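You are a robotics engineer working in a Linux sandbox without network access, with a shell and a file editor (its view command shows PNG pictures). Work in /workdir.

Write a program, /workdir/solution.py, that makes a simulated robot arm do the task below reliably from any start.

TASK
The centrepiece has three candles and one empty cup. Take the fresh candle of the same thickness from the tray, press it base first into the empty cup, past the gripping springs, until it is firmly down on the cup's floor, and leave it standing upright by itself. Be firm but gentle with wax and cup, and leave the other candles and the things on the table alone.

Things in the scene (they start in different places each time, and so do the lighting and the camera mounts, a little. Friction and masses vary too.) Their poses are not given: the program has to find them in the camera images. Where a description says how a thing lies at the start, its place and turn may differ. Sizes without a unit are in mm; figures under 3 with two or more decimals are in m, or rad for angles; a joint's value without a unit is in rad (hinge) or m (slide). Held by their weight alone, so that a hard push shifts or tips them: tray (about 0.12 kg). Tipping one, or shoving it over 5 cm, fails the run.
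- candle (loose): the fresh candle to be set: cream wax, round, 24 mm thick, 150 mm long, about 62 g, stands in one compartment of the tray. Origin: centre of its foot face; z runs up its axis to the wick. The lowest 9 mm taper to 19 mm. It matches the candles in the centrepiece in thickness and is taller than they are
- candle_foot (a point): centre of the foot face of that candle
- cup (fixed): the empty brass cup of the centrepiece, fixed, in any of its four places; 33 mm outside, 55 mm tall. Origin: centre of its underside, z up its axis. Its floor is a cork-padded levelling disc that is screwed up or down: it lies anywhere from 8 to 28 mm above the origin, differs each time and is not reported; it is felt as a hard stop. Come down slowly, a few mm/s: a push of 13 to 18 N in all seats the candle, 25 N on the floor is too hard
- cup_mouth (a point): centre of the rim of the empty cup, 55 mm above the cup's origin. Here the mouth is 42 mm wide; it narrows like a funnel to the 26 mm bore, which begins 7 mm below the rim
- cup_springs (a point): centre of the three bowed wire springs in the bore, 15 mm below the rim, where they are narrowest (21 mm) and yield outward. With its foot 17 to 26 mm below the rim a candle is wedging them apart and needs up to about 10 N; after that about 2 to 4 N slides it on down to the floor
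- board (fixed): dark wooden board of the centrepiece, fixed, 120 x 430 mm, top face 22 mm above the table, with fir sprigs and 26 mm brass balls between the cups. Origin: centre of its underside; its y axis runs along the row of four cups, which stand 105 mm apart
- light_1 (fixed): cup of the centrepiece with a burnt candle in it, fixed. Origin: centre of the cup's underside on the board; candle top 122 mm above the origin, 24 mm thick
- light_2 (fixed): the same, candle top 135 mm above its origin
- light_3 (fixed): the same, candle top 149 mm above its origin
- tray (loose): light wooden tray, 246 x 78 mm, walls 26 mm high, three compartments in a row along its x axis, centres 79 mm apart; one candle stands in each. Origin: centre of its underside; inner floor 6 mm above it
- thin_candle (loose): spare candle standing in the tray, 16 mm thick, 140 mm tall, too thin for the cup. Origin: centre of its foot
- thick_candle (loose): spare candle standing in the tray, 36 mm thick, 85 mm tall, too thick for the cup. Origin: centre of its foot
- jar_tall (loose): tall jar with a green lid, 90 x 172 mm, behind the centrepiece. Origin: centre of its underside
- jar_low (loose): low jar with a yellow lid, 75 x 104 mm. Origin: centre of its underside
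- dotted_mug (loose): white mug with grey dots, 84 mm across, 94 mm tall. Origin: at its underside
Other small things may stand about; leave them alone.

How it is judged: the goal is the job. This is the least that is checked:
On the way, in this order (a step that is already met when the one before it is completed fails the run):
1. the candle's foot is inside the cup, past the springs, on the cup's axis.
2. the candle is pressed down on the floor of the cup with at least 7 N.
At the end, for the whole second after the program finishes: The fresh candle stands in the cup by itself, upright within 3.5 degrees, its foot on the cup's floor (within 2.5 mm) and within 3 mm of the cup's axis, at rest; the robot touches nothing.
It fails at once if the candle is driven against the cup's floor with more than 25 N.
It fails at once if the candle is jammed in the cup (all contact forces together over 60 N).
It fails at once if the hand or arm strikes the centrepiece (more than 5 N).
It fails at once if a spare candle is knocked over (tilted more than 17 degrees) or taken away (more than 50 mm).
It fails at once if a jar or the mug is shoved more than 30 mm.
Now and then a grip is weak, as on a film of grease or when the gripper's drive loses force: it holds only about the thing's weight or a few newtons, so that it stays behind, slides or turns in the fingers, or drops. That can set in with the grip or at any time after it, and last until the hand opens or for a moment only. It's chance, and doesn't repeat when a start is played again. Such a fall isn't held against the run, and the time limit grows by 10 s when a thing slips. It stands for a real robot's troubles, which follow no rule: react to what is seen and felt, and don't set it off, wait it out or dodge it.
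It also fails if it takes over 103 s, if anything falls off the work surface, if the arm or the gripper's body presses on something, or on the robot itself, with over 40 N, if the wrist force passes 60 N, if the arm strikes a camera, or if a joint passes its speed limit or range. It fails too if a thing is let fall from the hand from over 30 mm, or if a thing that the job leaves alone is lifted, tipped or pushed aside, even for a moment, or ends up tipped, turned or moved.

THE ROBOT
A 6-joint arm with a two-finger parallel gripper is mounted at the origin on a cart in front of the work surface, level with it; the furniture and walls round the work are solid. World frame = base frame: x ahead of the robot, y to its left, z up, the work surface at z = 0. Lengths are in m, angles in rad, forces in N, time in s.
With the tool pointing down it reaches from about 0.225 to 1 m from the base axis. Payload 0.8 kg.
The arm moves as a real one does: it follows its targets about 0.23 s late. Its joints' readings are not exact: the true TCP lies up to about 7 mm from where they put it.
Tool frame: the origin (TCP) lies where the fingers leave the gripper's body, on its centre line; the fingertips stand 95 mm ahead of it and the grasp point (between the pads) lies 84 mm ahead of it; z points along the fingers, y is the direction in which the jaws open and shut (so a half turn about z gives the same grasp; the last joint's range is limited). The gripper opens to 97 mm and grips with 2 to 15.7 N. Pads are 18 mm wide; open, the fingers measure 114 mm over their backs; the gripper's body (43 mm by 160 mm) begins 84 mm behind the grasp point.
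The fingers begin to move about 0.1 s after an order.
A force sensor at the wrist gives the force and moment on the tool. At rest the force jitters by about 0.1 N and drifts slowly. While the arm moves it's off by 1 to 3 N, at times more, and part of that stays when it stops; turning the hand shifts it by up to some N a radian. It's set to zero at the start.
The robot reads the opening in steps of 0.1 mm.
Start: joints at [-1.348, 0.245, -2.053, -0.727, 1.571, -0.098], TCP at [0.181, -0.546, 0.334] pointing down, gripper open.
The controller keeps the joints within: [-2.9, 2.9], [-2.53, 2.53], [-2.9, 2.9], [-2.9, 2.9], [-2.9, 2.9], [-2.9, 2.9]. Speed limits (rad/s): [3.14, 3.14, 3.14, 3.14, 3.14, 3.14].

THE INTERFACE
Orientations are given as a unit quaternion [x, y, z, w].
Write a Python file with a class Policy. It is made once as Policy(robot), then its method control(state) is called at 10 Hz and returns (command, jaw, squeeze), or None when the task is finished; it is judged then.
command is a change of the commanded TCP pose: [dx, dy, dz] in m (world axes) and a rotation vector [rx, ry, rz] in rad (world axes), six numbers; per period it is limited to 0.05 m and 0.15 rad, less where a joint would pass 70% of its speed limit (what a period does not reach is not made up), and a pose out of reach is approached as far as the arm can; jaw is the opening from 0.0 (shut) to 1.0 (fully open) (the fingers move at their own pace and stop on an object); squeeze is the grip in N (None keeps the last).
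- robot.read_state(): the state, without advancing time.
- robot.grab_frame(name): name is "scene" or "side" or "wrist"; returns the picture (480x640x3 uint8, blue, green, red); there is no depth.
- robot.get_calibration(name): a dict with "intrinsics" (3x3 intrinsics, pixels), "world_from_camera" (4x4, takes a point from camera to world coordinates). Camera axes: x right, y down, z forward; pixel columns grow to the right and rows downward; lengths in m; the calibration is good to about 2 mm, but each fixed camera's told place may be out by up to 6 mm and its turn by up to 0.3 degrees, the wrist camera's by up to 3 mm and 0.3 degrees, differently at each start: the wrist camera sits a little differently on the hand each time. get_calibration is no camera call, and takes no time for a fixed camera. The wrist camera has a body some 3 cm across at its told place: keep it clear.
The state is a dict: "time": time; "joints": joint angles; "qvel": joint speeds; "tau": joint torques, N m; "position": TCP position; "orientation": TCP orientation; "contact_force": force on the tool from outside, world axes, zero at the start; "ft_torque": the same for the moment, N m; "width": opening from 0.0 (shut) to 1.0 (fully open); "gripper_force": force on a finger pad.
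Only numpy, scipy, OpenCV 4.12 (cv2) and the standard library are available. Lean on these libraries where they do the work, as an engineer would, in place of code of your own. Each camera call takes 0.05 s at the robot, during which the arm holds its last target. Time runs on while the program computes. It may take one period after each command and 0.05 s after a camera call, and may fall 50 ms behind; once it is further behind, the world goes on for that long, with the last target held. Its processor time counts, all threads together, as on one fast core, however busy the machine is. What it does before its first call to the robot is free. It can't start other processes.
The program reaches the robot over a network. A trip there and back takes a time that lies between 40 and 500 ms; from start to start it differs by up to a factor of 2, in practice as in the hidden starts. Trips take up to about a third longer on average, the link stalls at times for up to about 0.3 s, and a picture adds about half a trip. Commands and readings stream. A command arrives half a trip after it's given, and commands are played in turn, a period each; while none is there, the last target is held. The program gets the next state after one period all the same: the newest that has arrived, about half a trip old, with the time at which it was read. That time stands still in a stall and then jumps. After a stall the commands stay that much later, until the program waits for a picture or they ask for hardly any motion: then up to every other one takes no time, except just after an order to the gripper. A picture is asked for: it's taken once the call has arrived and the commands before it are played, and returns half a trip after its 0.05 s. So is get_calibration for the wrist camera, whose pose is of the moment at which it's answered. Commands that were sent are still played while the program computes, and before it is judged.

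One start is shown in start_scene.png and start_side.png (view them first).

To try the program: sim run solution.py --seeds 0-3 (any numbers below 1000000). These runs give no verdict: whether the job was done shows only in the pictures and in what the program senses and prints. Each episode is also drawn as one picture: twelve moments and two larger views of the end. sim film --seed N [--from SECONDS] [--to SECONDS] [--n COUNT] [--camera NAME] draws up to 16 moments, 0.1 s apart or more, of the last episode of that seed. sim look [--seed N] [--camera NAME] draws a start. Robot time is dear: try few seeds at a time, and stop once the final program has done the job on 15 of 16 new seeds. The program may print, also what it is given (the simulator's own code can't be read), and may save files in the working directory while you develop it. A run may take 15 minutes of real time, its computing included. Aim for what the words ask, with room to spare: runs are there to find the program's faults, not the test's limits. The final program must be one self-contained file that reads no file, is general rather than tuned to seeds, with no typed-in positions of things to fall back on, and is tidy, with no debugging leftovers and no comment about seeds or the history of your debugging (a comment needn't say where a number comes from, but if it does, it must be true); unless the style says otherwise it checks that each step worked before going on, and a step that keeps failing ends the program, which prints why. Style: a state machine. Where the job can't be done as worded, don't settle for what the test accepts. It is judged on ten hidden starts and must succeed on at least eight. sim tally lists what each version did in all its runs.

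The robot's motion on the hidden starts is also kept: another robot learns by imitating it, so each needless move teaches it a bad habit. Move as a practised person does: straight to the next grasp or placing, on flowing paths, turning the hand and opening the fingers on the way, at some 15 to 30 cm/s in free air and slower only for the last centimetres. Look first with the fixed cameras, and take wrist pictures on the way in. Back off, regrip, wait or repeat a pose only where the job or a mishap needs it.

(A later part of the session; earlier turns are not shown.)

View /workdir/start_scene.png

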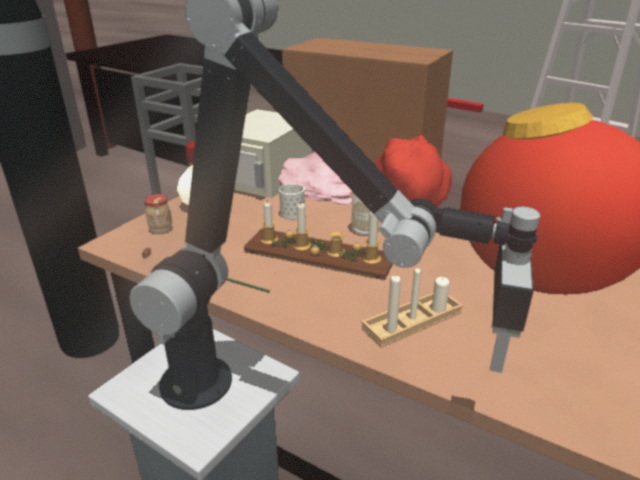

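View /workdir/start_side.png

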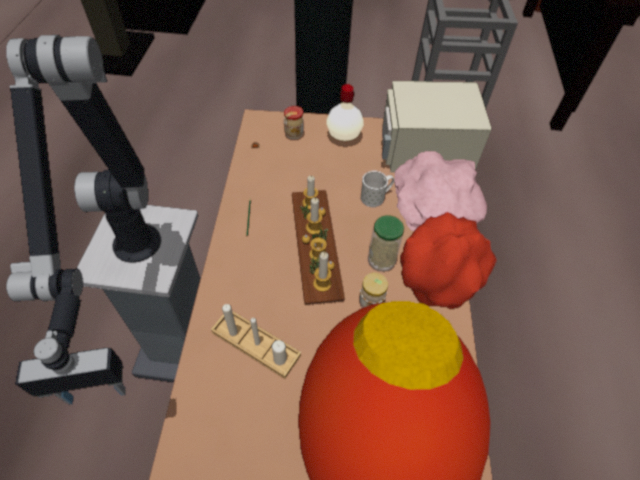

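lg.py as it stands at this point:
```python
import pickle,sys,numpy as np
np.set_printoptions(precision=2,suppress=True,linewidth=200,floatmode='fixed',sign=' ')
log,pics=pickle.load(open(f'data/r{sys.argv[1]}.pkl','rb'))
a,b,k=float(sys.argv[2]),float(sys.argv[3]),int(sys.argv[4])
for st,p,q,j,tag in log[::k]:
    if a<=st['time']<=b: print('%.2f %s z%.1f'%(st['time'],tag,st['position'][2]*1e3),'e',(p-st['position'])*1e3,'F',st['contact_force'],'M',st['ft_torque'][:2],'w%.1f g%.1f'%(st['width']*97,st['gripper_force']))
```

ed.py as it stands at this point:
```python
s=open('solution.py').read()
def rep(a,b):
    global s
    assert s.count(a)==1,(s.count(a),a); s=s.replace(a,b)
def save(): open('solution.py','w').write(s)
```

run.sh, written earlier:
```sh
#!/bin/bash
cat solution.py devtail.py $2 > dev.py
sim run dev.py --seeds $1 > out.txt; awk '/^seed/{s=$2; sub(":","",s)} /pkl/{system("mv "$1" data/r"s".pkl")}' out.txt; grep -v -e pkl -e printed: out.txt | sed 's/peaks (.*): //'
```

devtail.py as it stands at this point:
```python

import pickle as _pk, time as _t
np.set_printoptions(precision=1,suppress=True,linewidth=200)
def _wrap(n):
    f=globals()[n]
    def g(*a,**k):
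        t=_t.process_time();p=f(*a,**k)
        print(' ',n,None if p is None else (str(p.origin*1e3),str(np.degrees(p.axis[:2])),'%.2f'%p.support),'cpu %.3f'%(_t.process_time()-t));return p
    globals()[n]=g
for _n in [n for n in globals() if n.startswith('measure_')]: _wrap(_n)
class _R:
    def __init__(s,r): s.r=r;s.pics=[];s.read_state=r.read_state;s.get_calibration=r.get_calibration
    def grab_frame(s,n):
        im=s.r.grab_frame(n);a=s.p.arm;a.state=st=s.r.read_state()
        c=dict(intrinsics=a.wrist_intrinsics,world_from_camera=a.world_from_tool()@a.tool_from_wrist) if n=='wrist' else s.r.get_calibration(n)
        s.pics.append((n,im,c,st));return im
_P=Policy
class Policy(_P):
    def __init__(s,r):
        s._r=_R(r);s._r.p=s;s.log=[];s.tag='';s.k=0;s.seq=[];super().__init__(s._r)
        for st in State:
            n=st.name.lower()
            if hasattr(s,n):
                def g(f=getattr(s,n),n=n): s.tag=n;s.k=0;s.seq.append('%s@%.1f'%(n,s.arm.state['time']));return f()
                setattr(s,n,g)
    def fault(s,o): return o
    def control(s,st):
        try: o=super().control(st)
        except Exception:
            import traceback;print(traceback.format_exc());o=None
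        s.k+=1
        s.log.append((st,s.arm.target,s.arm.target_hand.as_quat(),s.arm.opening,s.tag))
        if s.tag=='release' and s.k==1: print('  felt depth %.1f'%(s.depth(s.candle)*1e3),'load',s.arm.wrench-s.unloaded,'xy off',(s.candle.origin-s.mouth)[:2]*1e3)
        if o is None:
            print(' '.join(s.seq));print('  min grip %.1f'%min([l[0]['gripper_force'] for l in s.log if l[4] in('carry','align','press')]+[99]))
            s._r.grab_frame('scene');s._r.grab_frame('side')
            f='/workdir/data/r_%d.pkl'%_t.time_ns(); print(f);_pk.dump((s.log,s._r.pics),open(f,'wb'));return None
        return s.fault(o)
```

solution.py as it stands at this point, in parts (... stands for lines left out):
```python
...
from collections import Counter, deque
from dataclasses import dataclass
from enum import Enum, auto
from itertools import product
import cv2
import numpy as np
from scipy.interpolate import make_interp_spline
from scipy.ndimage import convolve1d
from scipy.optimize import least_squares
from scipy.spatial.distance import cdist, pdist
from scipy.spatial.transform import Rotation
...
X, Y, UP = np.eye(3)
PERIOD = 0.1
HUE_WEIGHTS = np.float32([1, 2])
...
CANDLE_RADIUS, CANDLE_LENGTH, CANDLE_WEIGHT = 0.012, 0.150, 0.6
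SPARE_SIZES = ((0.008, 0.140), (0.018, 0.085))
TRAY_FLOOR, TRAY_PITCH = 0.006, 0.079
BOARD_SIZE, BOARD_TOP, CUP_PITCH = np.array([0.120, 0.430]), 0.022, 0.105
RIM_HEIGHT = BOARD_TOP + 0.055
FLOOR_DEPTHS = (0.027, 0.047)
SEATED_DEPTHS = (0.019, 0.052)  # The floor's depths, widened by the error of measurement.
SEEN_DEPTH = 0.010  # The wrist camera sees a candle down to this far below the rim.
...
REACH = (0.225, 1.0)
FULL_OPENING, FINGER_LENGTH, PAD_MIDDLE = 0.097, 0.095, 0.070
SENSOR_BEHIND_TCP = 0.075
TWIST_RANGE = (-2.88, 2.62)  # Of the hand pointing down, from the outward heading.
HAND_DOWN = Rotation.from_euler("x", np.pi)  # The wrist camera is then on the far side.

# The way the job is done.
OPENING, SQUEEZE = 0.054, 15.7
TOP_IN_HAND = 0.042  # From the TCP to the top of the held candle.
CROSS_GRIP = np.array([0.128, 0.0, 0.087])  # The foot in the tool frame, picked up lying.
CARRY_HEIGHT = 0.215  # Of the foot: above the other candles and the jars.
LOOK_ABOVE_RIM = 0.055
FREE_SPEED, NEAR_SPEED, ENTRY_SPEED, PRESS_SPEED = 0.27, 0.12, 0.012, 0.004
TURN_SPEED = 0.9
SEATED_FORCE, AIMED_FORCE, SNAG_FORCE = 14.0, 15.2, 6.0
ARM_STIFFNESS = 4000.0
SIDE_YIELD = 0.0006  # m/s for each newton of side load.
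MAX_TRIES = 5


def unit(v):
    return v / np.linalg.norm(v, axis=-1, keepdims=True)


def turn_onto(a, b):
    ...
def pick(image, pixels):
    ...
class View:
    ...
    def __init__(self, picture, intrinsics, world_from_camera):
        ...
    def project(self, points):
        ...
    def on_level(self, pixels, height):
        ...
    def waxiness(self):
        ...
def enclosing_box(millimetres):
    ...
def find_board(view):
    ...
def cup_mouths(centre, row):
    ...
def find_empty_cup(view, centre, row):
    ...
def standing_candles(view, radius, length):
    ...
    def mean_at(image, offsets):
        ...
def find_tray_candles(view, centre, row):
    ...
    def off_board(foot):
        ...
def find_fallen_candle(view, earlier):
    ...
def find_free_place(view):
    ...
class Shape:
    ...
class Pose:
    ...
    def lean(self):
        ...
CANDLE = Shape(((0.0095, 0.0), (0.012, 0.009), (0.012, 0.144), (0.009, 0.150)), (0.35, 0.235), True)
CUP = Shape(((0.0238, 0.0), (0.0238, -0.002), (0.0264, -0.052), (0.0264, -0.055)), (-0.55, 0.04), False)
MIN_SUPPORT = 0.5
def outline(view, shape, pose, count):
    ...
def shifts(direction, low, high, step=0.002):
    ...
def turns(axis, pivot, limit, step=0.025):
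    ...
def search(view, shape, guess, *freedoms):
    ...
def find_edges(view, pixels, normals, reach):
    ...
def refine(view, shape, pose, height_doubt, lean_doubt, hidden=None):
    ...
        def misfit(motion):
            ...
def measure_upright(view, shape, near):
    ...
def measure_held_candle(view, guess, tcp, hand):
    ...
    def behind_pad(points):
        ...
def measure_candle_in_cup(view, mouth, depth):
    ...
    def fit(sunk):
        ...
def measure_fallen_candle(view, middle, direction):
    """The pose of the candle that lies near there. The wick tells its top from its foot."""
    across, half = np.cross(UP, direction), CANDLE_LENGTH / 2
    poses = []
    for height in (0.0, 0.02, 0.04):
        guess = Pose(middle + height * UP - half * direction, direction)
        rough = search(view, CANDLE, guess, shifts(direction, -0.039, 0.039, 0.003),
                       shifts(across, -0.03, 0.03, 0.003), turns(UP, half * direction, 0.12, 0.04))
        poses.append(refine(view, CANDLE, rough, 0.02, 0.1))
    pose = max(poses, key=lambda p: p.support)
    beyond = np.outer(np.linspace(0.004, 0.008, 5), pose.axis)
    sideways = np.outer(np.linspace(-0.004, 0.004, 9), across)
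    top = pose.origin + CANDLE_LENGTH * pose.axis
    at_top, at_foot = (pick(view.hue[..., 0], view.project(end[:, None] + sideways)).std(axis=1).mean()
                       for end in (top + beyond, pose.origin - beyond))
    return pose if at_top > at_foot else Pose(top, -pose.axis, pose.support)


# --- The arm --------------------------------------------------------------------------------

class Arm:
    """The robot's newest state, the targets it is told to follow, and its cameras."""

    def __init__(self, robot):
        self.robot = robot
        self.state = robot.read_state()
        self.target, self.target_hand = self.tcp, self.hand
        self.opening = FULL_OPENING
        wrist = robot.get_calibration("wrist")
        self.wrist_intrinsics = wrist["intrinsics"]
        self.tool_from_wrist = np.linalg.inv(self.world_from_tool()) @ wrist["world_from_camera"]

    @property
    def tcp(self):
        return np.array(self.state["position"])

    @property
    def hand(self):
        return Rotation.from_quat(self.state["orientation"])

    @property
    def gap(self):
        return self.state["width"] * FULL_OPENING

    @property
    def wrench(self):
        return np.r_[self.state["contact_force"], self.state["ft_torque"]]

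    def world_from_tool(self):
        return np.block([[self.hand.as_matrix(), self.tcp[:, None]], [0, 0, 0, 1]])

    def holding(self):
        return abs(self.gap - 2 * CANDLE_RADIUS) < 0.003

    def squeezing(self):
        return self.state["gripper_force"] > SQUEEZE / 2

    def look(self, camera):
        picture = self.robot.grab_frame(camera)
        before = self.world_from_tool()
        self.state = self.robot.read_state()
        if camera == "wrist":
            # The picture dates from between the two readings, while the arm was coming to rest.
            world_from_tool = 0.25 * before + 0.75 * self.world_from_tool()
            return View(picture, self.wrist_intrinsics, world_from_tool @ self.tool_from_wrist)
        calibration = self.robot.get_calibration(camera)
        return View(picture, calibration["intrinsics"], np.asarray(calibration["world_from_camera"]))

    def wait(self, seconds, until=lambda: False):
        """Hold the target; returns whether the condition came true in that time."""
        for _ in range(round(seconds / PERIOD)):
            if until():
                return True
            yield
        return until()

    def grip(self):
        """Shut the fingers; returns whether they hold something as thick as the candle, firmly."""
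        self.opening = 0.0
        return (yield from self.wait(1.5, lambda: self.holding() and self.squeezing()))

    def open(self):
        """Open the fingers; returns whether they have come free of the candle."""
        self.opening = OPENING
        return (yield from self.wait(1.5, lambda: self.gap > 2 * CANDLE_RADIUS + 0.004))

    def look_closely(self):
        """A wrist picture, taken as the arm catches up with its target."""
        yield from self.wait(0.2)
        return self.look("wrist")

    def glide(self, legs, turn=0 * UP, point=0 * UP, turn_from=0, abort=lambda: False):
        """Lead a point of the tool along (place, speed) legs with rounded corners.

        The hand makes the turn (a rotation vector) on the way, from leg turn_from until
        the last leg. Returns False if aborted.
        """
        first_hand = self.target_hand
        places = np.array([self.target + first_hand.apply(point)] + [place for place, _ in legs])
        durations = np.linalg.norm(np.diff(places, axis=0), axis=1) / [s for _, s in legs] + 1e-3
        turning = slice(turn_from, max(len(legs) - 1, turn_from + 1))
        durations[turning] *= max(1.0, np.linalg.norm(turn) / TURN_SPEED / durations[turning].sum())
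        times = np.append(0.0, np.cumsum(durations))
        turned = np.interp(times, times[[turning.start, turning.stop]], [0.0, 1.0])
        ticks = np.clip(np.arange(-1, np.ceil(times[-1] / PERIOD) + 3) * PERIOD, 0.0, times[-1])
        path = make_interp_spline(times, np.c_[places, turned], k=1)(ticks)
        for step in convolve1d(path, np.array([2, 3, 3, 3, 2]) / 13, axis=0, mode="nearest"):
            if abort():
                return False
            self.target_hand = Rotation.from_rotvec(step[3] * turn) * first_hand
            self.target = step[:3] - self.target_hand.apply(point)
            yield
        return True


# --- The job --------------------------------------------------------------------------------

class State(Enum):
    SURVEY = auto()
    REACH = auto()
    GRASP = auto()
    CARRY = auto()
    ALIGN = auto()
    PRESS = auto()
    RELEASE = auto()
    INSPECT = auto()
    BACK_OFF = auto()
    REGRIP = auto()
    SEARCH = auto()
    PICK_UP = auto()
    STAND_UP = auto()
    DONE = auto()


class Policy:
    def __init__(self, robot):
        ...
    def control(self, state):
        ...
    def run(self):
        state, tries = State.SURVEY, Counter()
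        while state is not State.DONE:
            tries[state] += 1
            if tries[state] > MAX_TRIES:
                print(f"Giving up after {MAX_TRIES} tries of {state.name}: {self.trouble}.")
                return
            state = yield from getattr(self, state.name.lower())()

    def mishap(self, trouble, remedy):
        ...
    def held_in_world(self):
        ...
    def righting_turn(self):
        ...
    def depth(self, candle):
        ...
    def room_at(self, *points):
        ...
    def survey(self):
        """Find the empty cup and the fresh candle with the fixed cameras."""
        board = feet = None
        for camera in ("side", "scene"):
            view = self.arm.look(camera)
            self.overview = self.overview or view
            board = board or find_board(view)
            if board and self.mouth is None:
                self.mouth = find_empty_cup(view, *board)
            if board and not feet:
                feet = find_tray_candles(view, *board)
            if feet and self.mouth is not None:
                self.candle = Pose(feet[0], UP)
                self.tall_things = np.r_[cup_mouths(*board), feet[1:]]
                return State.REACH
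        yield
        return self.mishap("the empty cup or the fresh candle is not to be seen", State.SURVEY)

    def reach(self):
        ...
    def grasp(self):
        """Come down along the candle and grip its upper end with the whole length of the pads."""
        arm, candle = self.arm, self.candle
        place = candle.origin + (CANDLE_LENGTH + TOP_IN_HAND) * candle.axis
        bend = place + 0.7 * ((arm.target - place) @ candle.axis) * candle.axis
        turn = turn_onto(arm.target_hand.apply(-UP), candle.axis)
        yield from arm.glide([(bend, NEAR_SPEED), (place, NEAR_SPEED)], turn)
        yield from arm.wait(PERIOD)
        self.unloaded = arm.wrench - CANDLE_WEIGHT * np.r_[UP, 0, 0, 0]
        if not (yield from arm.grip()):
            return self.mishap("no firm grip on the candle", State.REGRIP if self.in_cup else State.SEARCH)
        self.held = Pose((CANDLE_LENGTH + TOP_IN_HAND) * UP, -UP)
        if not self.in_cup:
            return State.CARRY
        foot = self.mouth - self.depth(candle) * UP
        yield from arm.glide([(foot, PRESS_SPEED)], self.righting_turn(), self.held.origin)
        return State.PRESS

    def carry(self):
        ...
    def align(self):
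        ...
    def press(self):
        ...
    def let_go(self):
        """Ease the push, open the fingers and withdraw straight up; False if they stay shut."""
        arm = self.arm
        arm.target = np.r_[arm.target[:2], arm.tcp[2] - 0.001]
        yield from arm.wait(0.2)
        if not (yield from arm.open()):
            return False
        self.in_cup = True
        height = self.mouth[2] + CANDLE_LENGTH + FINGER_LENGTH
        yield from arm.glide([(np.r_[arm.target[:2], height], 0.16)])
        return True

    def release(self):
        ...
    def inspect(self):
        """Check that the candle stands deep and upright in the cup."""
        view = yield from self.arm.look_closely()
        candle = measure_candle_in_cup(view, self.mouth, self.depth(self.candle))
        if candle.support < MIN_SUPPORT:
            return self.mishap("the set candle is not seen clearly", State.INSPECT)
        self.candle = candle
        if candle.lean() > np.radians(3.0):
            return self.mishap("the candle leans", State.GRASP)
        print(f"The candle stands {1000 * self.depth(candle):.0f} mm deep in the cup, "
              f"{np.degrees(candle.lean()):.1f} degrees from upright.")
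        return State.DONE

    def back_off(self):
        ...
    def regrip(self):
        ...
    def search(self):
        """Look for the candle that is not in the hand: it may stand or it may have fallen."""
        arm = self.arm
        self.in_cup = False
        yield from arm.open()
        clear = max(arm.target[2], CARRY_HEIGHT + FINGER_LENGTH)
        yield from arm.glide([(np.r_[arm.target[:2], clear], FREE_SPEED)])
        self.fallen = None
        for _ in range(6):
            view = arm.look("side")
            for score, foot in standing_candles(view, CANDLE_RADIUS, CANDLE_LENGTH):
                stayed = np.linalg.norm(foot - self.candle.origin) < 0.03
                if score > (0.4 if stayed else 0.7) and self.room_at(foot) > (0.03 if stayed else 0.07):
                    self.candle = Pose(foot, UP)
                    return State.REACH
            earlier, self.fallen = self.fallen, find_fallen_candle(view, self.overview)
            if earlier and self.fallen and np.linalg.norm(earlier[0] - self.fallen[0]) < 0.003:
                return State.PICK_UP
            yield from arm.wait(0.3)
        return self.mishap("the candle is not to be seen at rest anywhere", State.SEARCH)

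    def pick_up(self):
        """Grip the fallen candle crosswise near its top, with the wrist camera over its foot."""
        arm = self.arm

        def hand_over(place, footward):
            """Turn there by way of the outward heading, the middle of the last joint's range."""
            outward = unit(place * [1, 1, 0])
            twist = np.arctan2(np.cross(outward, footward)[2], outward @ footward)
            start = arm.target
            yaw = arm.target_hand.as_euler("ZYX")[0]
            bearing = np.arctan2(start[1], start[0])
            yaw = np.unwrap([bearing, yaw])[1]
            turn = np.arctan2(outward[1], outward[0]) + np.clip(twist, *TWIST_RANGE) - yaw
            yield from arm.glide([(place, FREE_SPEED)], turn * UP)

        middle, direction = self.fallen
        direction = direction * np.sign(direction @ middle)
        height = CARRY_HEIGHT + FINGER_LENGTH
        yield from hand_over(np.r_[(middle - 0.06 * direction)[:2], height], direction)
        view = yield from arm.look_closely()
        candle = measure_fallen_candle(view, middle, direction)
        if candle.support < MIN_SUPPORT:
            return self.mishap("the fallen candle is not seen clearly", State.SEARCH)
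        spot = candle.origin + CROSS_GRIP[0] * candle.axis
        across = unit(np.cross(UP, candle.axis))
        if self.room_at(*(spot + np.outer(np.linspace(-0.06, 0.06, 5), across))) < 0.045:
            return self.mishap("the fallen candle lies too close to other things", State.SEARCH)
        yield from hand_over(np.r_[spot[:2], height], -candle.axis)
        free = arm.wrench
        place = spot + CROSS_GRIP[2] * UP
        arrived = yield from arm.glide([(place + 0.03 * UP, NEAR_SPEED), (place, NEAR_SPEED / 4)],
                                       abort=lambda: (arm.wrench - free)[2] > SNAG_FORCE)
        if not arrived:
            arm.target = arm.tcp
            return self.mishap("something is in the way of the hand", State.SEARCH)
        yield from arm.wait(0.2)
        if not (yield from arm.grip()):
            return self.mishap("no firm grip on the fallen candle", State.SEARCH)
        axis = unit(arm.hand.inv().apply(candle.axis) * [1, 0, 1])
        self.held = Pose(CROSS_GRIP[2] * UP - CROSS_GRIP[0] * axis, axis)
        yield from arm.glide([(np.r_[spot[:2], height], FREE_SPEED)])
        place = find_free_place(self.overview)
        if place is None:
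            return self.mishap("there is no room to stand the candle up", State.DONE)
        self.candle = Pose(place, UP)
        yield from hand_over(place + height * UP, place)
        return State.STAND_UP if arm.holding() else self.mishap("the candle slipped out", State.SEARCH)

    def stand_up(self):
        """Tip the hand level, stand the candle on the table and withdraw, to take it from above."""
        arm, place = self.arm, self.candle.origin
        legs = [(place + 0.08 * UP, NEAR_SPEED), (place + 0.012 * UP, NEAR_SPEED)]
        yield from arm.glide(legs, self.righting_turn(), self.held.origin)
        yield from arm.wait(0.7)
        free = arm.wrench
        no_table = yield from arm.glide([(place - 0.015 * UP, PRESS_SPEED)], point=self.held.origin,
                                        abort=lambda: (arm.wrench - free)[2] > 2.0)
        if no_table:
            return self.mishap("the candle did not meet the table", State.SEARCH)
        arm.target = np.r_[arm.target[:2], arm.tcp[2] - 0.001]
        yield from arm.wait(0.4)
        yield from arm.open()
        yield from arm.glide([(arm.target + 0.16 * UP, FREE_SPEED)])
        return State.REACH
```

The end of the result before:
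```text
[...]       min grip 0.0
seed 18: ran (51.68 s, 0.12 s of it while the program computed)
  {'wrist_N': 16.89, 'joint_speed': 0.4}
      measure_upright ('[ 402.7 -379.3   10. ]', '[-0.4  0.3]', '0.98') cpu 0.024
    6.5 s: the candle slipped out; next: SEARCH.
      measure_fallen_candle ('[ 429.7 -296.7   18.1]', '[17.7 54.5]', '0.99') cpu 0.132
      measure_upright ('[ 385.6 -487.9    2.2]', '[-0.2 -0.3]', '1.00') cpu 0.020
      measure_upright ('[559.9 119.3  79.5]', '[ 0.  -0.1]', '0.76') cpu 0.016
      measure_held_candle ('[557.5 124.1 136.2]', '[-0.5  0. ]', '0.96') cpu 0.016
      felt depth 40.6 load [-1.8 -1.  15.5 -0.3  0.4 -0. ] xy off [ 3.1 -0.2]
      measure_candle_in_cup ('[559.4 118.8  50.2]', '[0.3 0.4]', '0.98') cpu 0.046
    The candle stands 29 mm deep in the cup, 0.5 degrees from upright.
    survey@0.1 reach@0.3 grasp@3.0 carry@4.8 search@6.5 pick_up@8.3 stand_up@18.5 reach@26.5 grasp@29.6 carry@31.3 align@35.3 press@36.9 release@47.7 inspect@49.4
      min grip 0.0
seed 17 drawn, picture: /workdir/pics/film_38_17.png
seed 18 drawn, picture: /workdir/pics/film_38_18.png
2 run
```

```bash
cd /workdir; python3 lg.py 18 38 48.5 3; echo; python3 lg.py 18 22.5 26.5 2; sim film --seed 18 --from 6 --to 30 --n 16 --camera scene | tee o2.txt; cp $(grep -o '/workdir.*png' o2.txt) pics/b.png; python3 - <<'E'
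import pickle,numpy as np
np.set_printoptions(precision=2,suppress=True)
for s in(17,18):
    Q=np.array([l[0]['joints'] for l in pickle.load(open(f'data/r{s}.pkl','rb'))[0]]);print(Q.min(0),Q.max(0))
E
```

View /workdir/pics/b.png

```text
38.05 press z263.6 e [-0.06  0.31 -6.54] F [-0.04 -0.00 -0.55] M [ 0.01  0.01] w23.7 g11.5
38.36 press z259.9 e [-0.06  0.30 -4.87] F [-0.08 -0.67 -0.48] M [-0.00 -0.01] w23.7 g11.5
38.67 press z256.7 e [-0.04  0.30 -2.88] F [ 0.05 -0.52 -0.92] M [ 0.01 -0.00] w23.7 g11.5
38.96 press z255.3 e [-0.06  0.29 -2.72] F [ 0.45 -0.61 -0.56] M [-0.01  0.01] w23.7 g11.5
39.26 press z254.2 e [-0.10  0.28 -2.73] F [ 0.22 -0.79 -0.40] M [-0.04  0.02] w23.7 g11.5
39.55 press z253.2 e [-0.24  0.20 -2.98] F [ 0.33 -0.87  0.63] M [-0.13  0.02] w23.7 g11.5
39.86 press z252.0 e [-0.23  0.11 -2.96] F [ 0.78 -1.17  1.46] M [-0.12 -0.00] w23.7 g11.5
40.15 press z250.6 e [-0.05  0.03 -2.76] F [ 0.59 -1.13  1.36] M [-0.12 -0.01] w23.7 g11.5
40.47 press z249.3 e [-0.10  0.35 -2.66] F [ 0.33 -0.65  0.88] M [-0.04 -0.01] w23.7 g11.5
40.75 press z248.1 e [-0.08  0.33 -2.72] F [ 0.25 -0.63  0.98] M [-0.03  0.00] w23.7 g11.5
41.06 press z246.9 e [-0.06  0.28 -2.68] F [ 0.07 -0.93  1.24] M [-0.04 -0.00] w23.7 g11.5
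41.37 press z245.7 e [-0.05  0.25 -2.64] F [ 0.00 -0.64  0.98] M [-0.04 -0.01] w23.7 g11.5
41.67 press z244.7 e [-0.22  0.19 -2.89] F [ 0.04 -0.98  2.34] M [-0.06  0.08] w23.7 g15.7
41.97 press z243.6 e [-0.35  0.12 -3.00] F [ 0.28 -0.52  3.37] M [-0.01  0.04] w23.7 g15.7
42.26 press z242.4 e [-0.26  0.14 -2.76] F [ 0.03 -0.45  4.41] M [ 0.05  0.01] w23.7 g15.7
42.56 press z241.2 e [-0.15  0.20 -2.71] F [ 0.15 -0.53  4.00] M [-0.01 -0.03] w23.7 g15.7
42.86 press z240.0 e [-0.10  0.21 -2.65] F [ 0.29 -0.30  3.93] M [ 0.06 -0.05] w23.7 g15.7
43.17 press z237.6 e [ 0.86  0.47 -1.45] F [ 0.49  0.98 -0.63] M [ 0.39 -0.10] w23.7 g15.7
43.47 press z237.2 e [ 0.46  0.66 -2.22] F [-0.10  0.83  0.33] M [ 0.39  0.07] w23.7 g15.7
43.67 press z236.7 e [ 0.10  0.81 -2.92] F [-0.10 -0.06  1.03] M [ 0.14  0.10] w23.7 g15.7
44.05 press z235.7 e [-0.36  0.86 -3.07] F [ 0.08  0.05  1.56] M [ 0.14  0.06] w23.7 g15.7
44.37 press z234.7 e [-0.73  0.94 -3.26] F [-0.17  0.04  1.62] M [ 0.14  0.14] w23.7 g15.7
44.67 press z233.2 e [-0.44  1.08 -3.03] F [-0.12  0.17  1.57] M [ 0.13  0.04] w23.7 g15.7
44.96 press z232.0 e [-0.35  1.20 -3.03] F [ 0.09  0.25  1.59] M [ 0.16  0.01] w23.7 g15.7
45.27 press z230.7 e [-0.27  1.33 -2.92] F [-0.06  0.24  1.60] M [ 0.15  0.01] w23.7 g15.7
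45.57 press z229.5 e [-0.19  1.08 -2.92] F [ 0.11 -0.24  1.64] M [ 0.03 -0.02] w23.7 g15.7
45.87 press z229.2 e [-0.66  0.51 -3.24] F [-1.10 -1.59  6.69] M [-0.27  0.26] w23.7 g15.7
46.17 press z229.1 e [-1.46  0.22 -3.39] F [-1.98 -1.75 10.78] M [-0.32  0.53] w23.7 g15.7
46.47 press z229.1 e [-2.09 -0.06 -3.84] F [-2.29 -1.47 11.03] M [-0.32  0.58] w23.7 g15.7
46.77 press z229.1 e [-2.47 -0.32 -4.04] F [-1.77 -1.46 11.77] M [-0.29  0.52] w23.7 g15.7
47.06 press z229.0 e [-2.66 -0.53 -4.21] F [-1.54 -1.47 12.53] M [-0.30  0.47] w23.7 g15.7
47.37 press z229.0 e [-2.85 -0.77 -4.27] F [-1.68 -1.41 13.53] M [-0.30  0.43] w23.7 g15.7
47.66 release z229.0 e [-2.91 -0.92 -1.00] F [-1.65 -1.46 14.64] M [-0.30  0.45] w23.7 g15.7
47.97 release z229.0 e [-2.83 -0.91 -0.98] F [-1.43 -1.49 15.52] M [-0.29  0.45] w23.7 g15.7
48.26 release z225.6 e [ 0.56 -0.59  4.88] F [ 0.13 -0.54 -0.05] M [ 0.01  0.00] w39.8 g0.0

22.55 stand_up z138.3 e [-0.12  0.28 -2.46] F [ 0.22 -0.03 -0.34] M [-0.45 -0.38] w23.6 g15.6
22.76 stand_up z137.7 e [-0.12  0.27 -2.60] F [ 0.24 -0.02 -0.65] M [-0.46 -0.38] w23.6 g15.6
22.96 stand_up z136.9 e [-0.12  0.27 -2.63] F [-0.07 -0.39 -0.00] M [-0.45 -0.37] w23.6 g15.6
23.16 stand_up z136.1 e [-0.12  0.27 -2.64] F [-0.02 -0.24 -0.44] M [-0.43 -0.37] w23.6 g15.6
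23.36 stand_up z135.3 e [-0.12  0.27 -2.64] F [-0.14 -0.02 -0.68] M [-0.45 -0.37] w23.6 g15.6
23.56 stand_up z134.5 e [-0.12  0.27 -2.64] F [ 0.03 -0.29 -0.18] M [-0.46 -0.39] w23.6 g15.6
23.76 stand_up z133.7 e [-0.12  0.27 -2.64] F [ 0.14 -0.31 -0.30] M [-0.46 -0.37] w23.6 g15.6
23.95 stand_up z133.0 e [-0.12  0.27 -2.68] F [ 0.19 -0.26 -0.70] M [-0.45 -0.37] w23.6 g15.6
24.16 stand_up z132.1 e [-0.12  0.27 -2.65] F [ 0.36 -0.32  0.01] M [-0.45 -0.37] w23.6 g15.6
24.35 stand_up z131.4 e [-0.12  0.27 -2.68] F [ 0.09 -0.08 -0.45] M [-0.45 -0.38] w23.6 g15.6
24.56 stand_up z130.8 e [-0.10  0.24 -2.91] F [ 0.04 -0.06  1.53] M [-0.21 -0.18] w23.6 g15.6
24.76 stand_up z130.7 e [-0.06  0.19 -0.93] F [ 0.16 -0.33  4.70] M [ 0.24  0.17] w23.6 g15.6
24.95 stand_up z130.6 e [-0.06  0.18 -0.87] F [ 0.22 -0.15  6.94] M [ 0.58  0.45] w23.6 g15.6
25.15 stand_up z130.6 e [-0.06  0.18 -0.87] F [ 0.06 -0.26  7.02] M [ 0.58  0.45] w23.6 g15.6
25.35 stand_up z130.1 e [-0.17  0.35 -0.33] F [-0.14  0.03  0.05] M [-0.37 -0.32] w26.0 g0.0
25.56 stand_up z129.9 e [-0.18  0.37 14.34] F [ 0.12 -0.14  0.34] M [-0.34 -0.29] w51.6 g0.0
25.75 stand_up z129.9 e [-0.18  0.36 53.74] F [ 0.14 -0.20  0.52] M [-0.35 -0.29] w54.0 g0.0
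25.95 stand_up z134.1 e [  0.87  -1.17 103.19] F [ 0.85 -0.19 -1.25] M [-0.40 -0.31] w54.0 g0.0
26.15 stand_up z167.3 e [  0.92  -1.23 108.55] F [-0.51 -0.18  0.29] M [-0.38 -0.31] w54.0 g0.0
26.35 stand_up z216.8 e [ 0.11 -0.07 72.89] F [ 0.34 -1.02  0.94] M [-0.34 -0.30] w54.0 g0.0
picture: /workdir/pics/part_0_18.png
[-1.35 -0.03 -2.36 -1.46  1.35 -1.04] [ 0.25  1.2  -0.57  1.42  1.58  1.34]
[-1.35 -0.01 -2.36 -1.47  1.35 -0.99] [ 0.12  1.18 -0.68  1.44  1.57  1.42]
```

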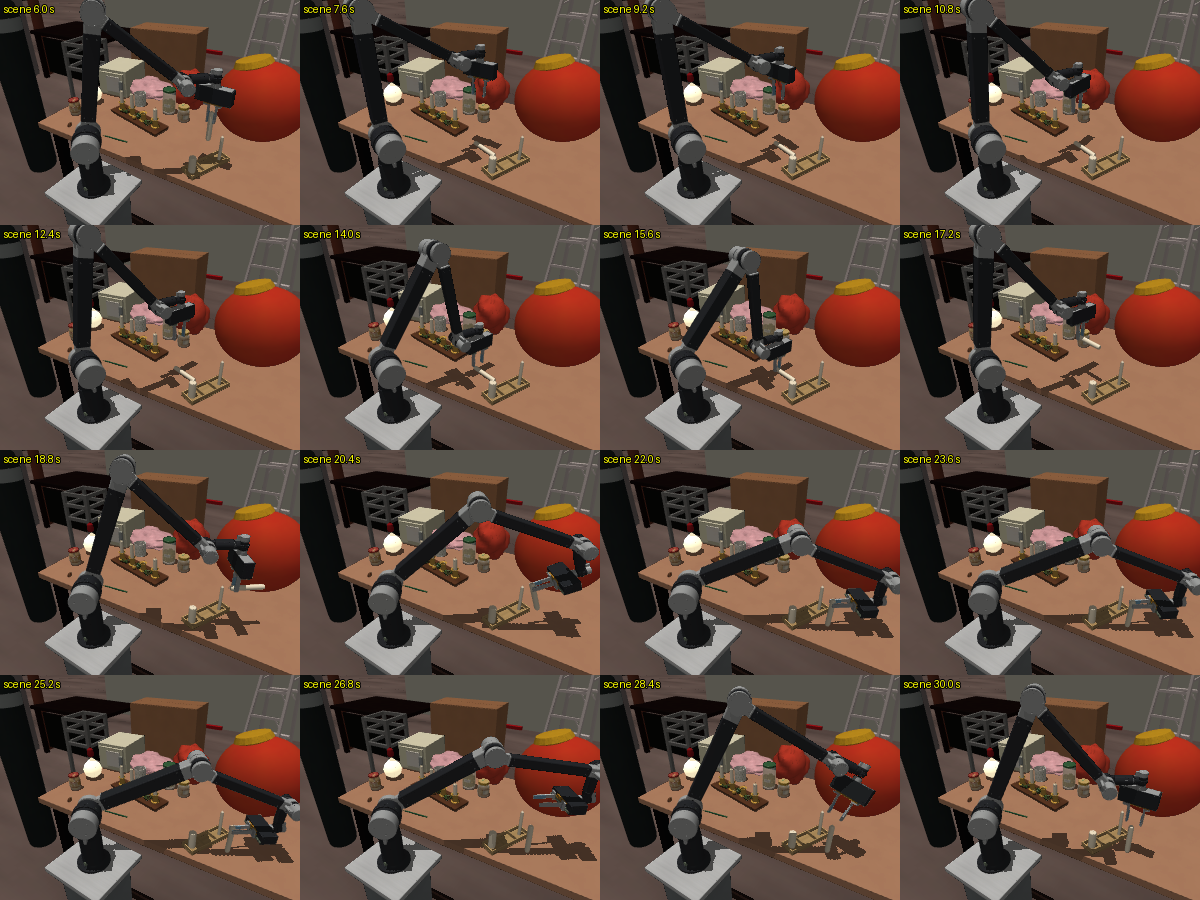

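```bash
cd /workdir; cat > e4.py <<'E'
import ed
from ed import rep
rep('["gripper_force"] > SQUEEZE / 2','["gripper_force"] > 0.9 * SQUEEZE')
rep("14.0, 15.2, 6.0","13.8, 14.8, 6.0")
rep("""        return (yield from self.wait(1.5, lambda: self.holding() and self.squeezing()))
""","""        yield from self.wait(1.5, lambda: self.gap < 2 * CANDLE_RADIUS + 0.003)
        first_touch = self.state["time"]
        yield from self.wait(0.6, lambda: self.squeezing() or self.state["time"] > first_touch + 0.15)
        return self.holding() and self.squeezing()
""")
rep("""            return self.mishap("no firm grip on the candle", State.REGRIP if self.in_cup else State.SEARCH)
""","""            if self.in_cup:
                return self.mishap("no firm grip on the candle", State.REGRIP)
            if not arm.holding():
                return self.mishap("the fingers missed the candle", State.SEARCH)
            yield from arm.open()
            return self.mishap("the grip feels weak", State.GRASP)
""")
rep("""        if candle.lean() > np.radians(3.0):
            return self.mishap("the candle leans", State.GRASP)
        print(f"The candle stands {""","""        if candle.lean() > MAX_LEAN or self.depth(candle) < SEATED_DEPTHS[0]:
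            return self.mishap("the candle leans or is not down", State.GRASP)
        print(f"The candle stands about {""")
rep("MAX_TRIES = 5","MAX_LEAN = np.radians(2.8)\nMAX_TRIES = 5")
rep("""            for score, foot in standing_candles(view, CANDLE_RADIUS, CANDLE_LENGTH):
""","""            earlier, self.fallen = self.fallen, find_fallen_candle(view, self.overview)
            if earlier and self.fallen and np.linalg.norm(earlier[0] - self.fallen[0]) < 0.003:
                return State.PICK_UP
            standing = [] if self.fallen else standing_candles(view, CANDLE_RADIUS, CANDLE_LENGTH)
            for score, foot in standing:
""")
rep("""                    return State.REACH
            earlier, self.fallen = self.fallen, find_fallen_candle(view, self.overview)
            if earlier and self.fallen and np.linalg.norm(earlier[0] - self.fallen[0]) < 0.003:
                return State.PICK_UP
""","""                    return State.REACH
""")
i=ed.s.index("    def pick_up(self)")
ed.s=ed.s[:i]+'''    def pick_up(self):
        """Grip the fallen candle crosswise near its top, with the wrist camera over its foot."""
        arm = self.arm
        middle, direction = self.fallen
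        direction = direction * np.sign(direction @ middle)
        yield from arm.hover_over(middle - 0.06 * direction, direction)
        view = yield from arm.look_closely()
        candle = measure_fallen_candle(view, middle, direction)
        if candle.support < MIN_SUPPORT:
            return self.mishap("the fallen candle is not seen clearly", State.SEARCH)
        spot = candle.origin + CROSS_GRIP_FROM_FOOT * candle.axis
        body = spot + np.outer(np.linspace(-0.06, 0.06, 5), unit(np.cross(UP, candle.axis)))
        free_place = find_free_place(self.overview)
        if free_place is None or self.room_at(*body) < 0.045:
            return self.mishap("there is no room to pick the candle up and stand it", State.FAILED)
        yield from arm.hover_over(spot, -candle.axis)
        unloaded = arm.wrench
        place = spot + CROSS_GRIP_FROM_TCP * UP
        legs = [(place + 0.03 * UP, NEAR_SPEED), (place, NEAR_SPEED / 4)]
        if not (yield from arm.glide(legs, abort=lambda: (arm.wrench - unloaded)[2] > SNAG_FORCE)):
            arm.target = arm.tcp
            return self.mishap("something is in the way of the hand", State.SEARCH)
        yield from arm.wait(0.2)
        if not (yield from arm.grip()):
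            return self.mishap("no firm grip on the fallen candle", State.SEARCH)
        axis = unit(arm.hand.inv().apply(candle.axis) * [1, 0, 1])
        self.held = Pose(CROSS_GRIP_FROM_TCP * UP - CROSS_GRIP_FROM_FOOT * axis, axis)
        self.candle = Pose(free_place, UP)
        return State.STAND_UP

    def stand_up(self):
        """Stand the candle on the free place with the hand level, to take it again from above."""
        arm, place = self.arm, self.candle.origin
        yield from arm.rise_to(CLEAR_HEIGHT)
        yield from arm.hover_over(place, place)
        if not arm.holding():
            return self.mishap("the candle slipped out", State.SEARCH)
        legs = [(place + 0.08 * UP, NEAR_SPEED), (place + 0.012 * UP, NEAR_SPEED)]
        yield from arm.glide(legs, self.righting_turn(), self.held.origin)
        yield from arm.wait(0.7)
        unloaded = arm.wrench
        yield from arm.glide([(place - 0.012 * UP, PRESS_SPEED)], point=self.held.origin,
                             abort=lambda: (arm.wrench - unloaded)[2] > 2.0 or not arm.holding())
        yield from arm.ease_off()
        yield from arm.open()
        yield from arm.rise_to(CLEAR_HEIGHT)
        return State.REACH
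'''
rep("CROSS_GRIP = np.array([0.128, 0.0, 0.087])  # The foot in the tool frame, picked up lying.\n","CROSS_GRIP_FROM_FOOT, CROSS_GRIP_FROM_TCP = 0.128, 0.087  # Where a lying candle is gripped.\n")
rep("LOOK_ABOVE_RIM = 0.055","CLEAR_HEIGHT = CARRY_HEIGHT + FINGER_LENGTH  # Of the TCP, for the fingertips to be as high.\nLOOK_ABOVE_RIM = 0.055")
rep("""        clear = max(arm.target[2], CARRY_HEIGHT + FINGER_LENGTH)
        yield from arm.glide([(np.r_[arm.target[:2], clear], FREE_SPEED)])
""","""        yield from arm.rise_to(CLEAR_HEIGHT)
""")
rep("""        height = self.mouth[2] + CANDLE_LENGTH + FINGER_LENGTH
        yield from arm.glide([(np.r_[arm.target[:2], height], 0.16)])
""","""        yield from arm.rise_to(self.mouth[2] + CANDLE_LENGTH + FINGER_LENGTH)
""")
rep("""        arm.target = np.r_[arm.target[:2], arm.tcp[2] - 0.001]
        yield from arm.wait(0.2)
""","""        yield from arm.ease_off()
""")
rep("""            yield
        return True

""",'''            yield
        return True

    def rise_to(self, height):
        if height > self.target[2]:
            yield from self.glide([(np.r_[self.target[:2], height], RISE_SPEED)])

    def hover_over(self, place, heading):
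        """Go above a place with the wrist camera toward the heading, as far as the hand turns."""
        def bearing(v):
            return np.arctan2(v[1], v[0])

        yaw = np.unwrap([bearing(self.target), bearing(self.target_hand.apply(X))])[1]
        twist = np.diff(np.unwrap([bearing(place), bearing(heading)]))[0]
        turn = bearing(place) + np.clip(twist, *TWIST_RANGE) - yaw
        yield from self.glide([(np.r_[place[:2], CLEAR_HEIGHT], FREE_SPEED)], turn * UP)

    def ease_off(self):
        """Stop pushing down, so that the arm does not spring when the fingers open."""
        self.target = np.r_[self.target[:2], self.tcp[2] - 0.001]
        yield from self.wait(0.3)

''')
rep("FREE_SPEED, NEAR_SPEED, ENTRY_SPEED, PRESS_SPEED = 0.27, 0.12,","FREE_SPEED, RISE_SPEED, NEAR_SPEED = 0.27, 0.18, 0.12\nENTRY_SPEED, PRESS_SPEED =")
rep("    DONE = auto()\n","    DONE = auto()\n    FAILED = auto()\n")
rep("while state is not State.DONE:","while state not in (State.DONE, State.FAILED):")
ed.save()
E
python3 e4.py
python3 - <<'E'
import pickle,numpy as np
from scipy.spatial.transform import Rotation as R
for l in pickle.load(open('data/r17.pkl','rb'))[0][:160:40]:
    s=l[0];x=R.from_quat(s['orientation']).apply([1,0,0]);p=s['position'];print('twist %.2f q6 %.2f'%(np.arctan2(x[1],x[0])-np.arctan2(p[1],p[0]),s['joints'][5]))
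E
sed -i "s/print('  min grip %.1f'%min(/print('  max Fz %.1f'%max(l[0]['contact_force'][2] for l in s.log),'min grip %.1f'%min(/" devtail.py
cat > f_shallow.py <<'E'
_press=_P.press
def _p(s):
    first=sum(x.startswith('press') for x in s.seq)==1
    if not first: return (yield from _press(s))
    for _ in _press(s):
        if s.depth(s.candle)>0.012: return State.REGRIP
        yield
_P.press=_p
E
cat > f_slide.py <<'E'
_g=_P.grasp
def _p(s):
    if not s.in_cup: s.candle=Pose(s.candle.origin+0.035*UP,UP)
    return (yield from _g(s))
_P.grasp=_p
E
sed 's/10<s.k<14/19<s.k<23/' f_drop.py > f_drop2.py
for t in "14 f_shallow.py" "15 f_slide.py" "16 f_drop2.py" "120 f_drop2.py"; do ./run.sh $t; done
```

```text
twist -0.00 q6 -0.10
twist 0.45 q6 -0.55
twist -0.02 q6 -0.09
twist -1.45 q6 1.34
seed 14: ran (30.21 s, 0.05 s of it while the program computed)
  {'wrist_N': 18.76, 'joint_speed': 0.22}
      measure_upright ('[ 535.7 -157.6    9. ]', '[-0.5 -0. ]', '0.99') cpu 0.022
    6.3 s: the candle slipped out; next: SEARCH.
      measure_upright ('[ 533.7 -156.8    7.7]', '[-0.6  0. ]', '1.00') cpu 0.020
      measure_upright ('[403.  271.3  77. ]', '[-0.  -0.2]', '0.80') cpu 0.016
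      measure_held_candle ('[402.2 262.3 133.7]', '[-0.7 -0.7]', '0.96') cpu 0.012
      measure_candle_in_cup ('[403.4 271.   62.4]', '[-0.9 -0. ]', '0.96') cpu 0.046
      felt depth 22.3 load [-1.8 -2.5 14.7 -0.7  0.3  0. ] xy off [3.  1.8]
      measure_candle_in_cup ('[403.1 271.9  53. ]', '[-0.8 -0.6]', '0.91') cpu 0.044
    The candle stands about 24 mm deep in the cup, 1.0 degrees from upright.
    survey@0.1 reach@0.4 grasp@3.6 carry@5.4 search@6.3 reach@7.2 grasp@8.7 carry@10.5 align@13.7 press@15.4 regrip@17.4 grasp@19.4 press@21.8 release@25.9 inspect@27.6
      max Fz 18.4 min grip 2.5
seed 14 drawn, picture: /workdir/pics/film_39_14.png
1 run
seed 15: ran (22.47 s, 0.16 s of it while the program computed)
  {'wrist_N': 20.14, 'joint_speed': 0.22}
      measure_upright ('[ 507.1 -126.6   10. ]', '[-0.2  0. ]', '0.81') cpu 0.020
      measure_upright ('[494.2 316.8  77.7]', '[ 0.  -0.1]', '0.77') cpu 0.016
      measure_held_candle ('[492.4 312.2  97.1]', '[-0.3  0.7]', '0.98') cpu 0.137
      felt depth 33.6 load [-0.2 -1.5 14.5 -0.4  0.1 -0. ] xy off [4.8 0.6]
      measure_candle_in_cup ('[494.  316.5  46.4]', '[-0.1 -0.7]', '0.97') cpu 0.040
    The candle stands about 31 mm deep in the cup, 0.7 degrees from upright.
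    survey@0.1 reach@0.2 grasp@3.4 carry@4.8 align@7.9 press@9.2 release@19.1 inspect@20.3
      max Fz 20.2 min grip 15.7
seed 15 drawn, picture: /workdir/pics/film_40_15.png
1 run
seed 16: ran (59.38 s, 0.14 s of it while the program computed)
  {'wrist_N': 18.77, 'joint_speed': 0.4}
      measure_upright ('[ 534.5 -149.5   10.4]', '[-0.4  0.2]', '0.99') cpu 0.020
    7.8 s: the candle slipped out; next: SEARCH.
      measure_fallen_candle ('[350.8 121.   11.4]', '[-10.5  56.3]', '0.99') cpu 0.128
      measure_upright ('[ 376.3 -531.5    2.1]', '[-0.2  0.3]', '1.00') cpu 0.012
      measure_upright ('[507.6 161.8  78.5]', '[ 0.1 -0.1]', '0.74') cpu 0.012
      measure_held_candle ('[510.8 152.8 134.9]', '[-0.1  0. ]', '0.92') cpu 0.008
      felt depth 36.9 load [-1.5 -0.2 14.3 -0.1  0.4 -0. ] xy off [ 3.4 -0.3]
      measure_candle_in_cup ('[508.4 161.4  43.7]', '[-0.6 -0.1]', '0.97') cpu 0.028
    The candle stands about 35 mm deep in the cup, 0.6 degrees from upright.
    survey@0.1 reach@0.3 grasp@3.5 carry@5.2 search@7.8 pick_up@9.3 stand_up@19.9 reach@34.6 grasp@37.9 carry@39.6 align@43.8 press@45.5 release@55.3 inspect@57.0
      max Fz 17.6 min grip 0.0
seed 16 drawn, picture: /workdir/pics/film_41_16.png
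1 run
seed 120: ran (28.47 s, 0.05 s of it while the program computed)
  {'wrist_N': 4.6, 'joint_speed': 0.19}
      measure_upright ('[ 573.5 -312.     8.3]', '[-0.5  0.2]', '1.00') cpu 0.012
    7.7 s: the candle slipped out; next: SEARCH.
    11.9 s: the candle is not to be seen at rest anywhere; next: SEARCH.
    15.7 s: the candle is not to be seen at rest anywhere; next: SEARCH.
    19.2 s: the candle is not to be seen at rest anywhere; next: SEARCH.
    22.8 s: the candle is not to be seen at rest anywhere; next: SEARCH.
    26.5 s: the candle is not to be seen at rest anywhere; next: SEARCH.
    Giving up after 5 tries of SEARCH: the candle is not to be seen at rest anywhere.
    survey@0.1 reach@0.3 grasp@3.3 carry@5.1 search@7.7 search@11.9 search@15.7 search@19.2 search@22.8
      max Fz 4.9 min grip 0.0
seed 120 drawn, picture: /workdir/pics/film_42_120.png
1 run
```

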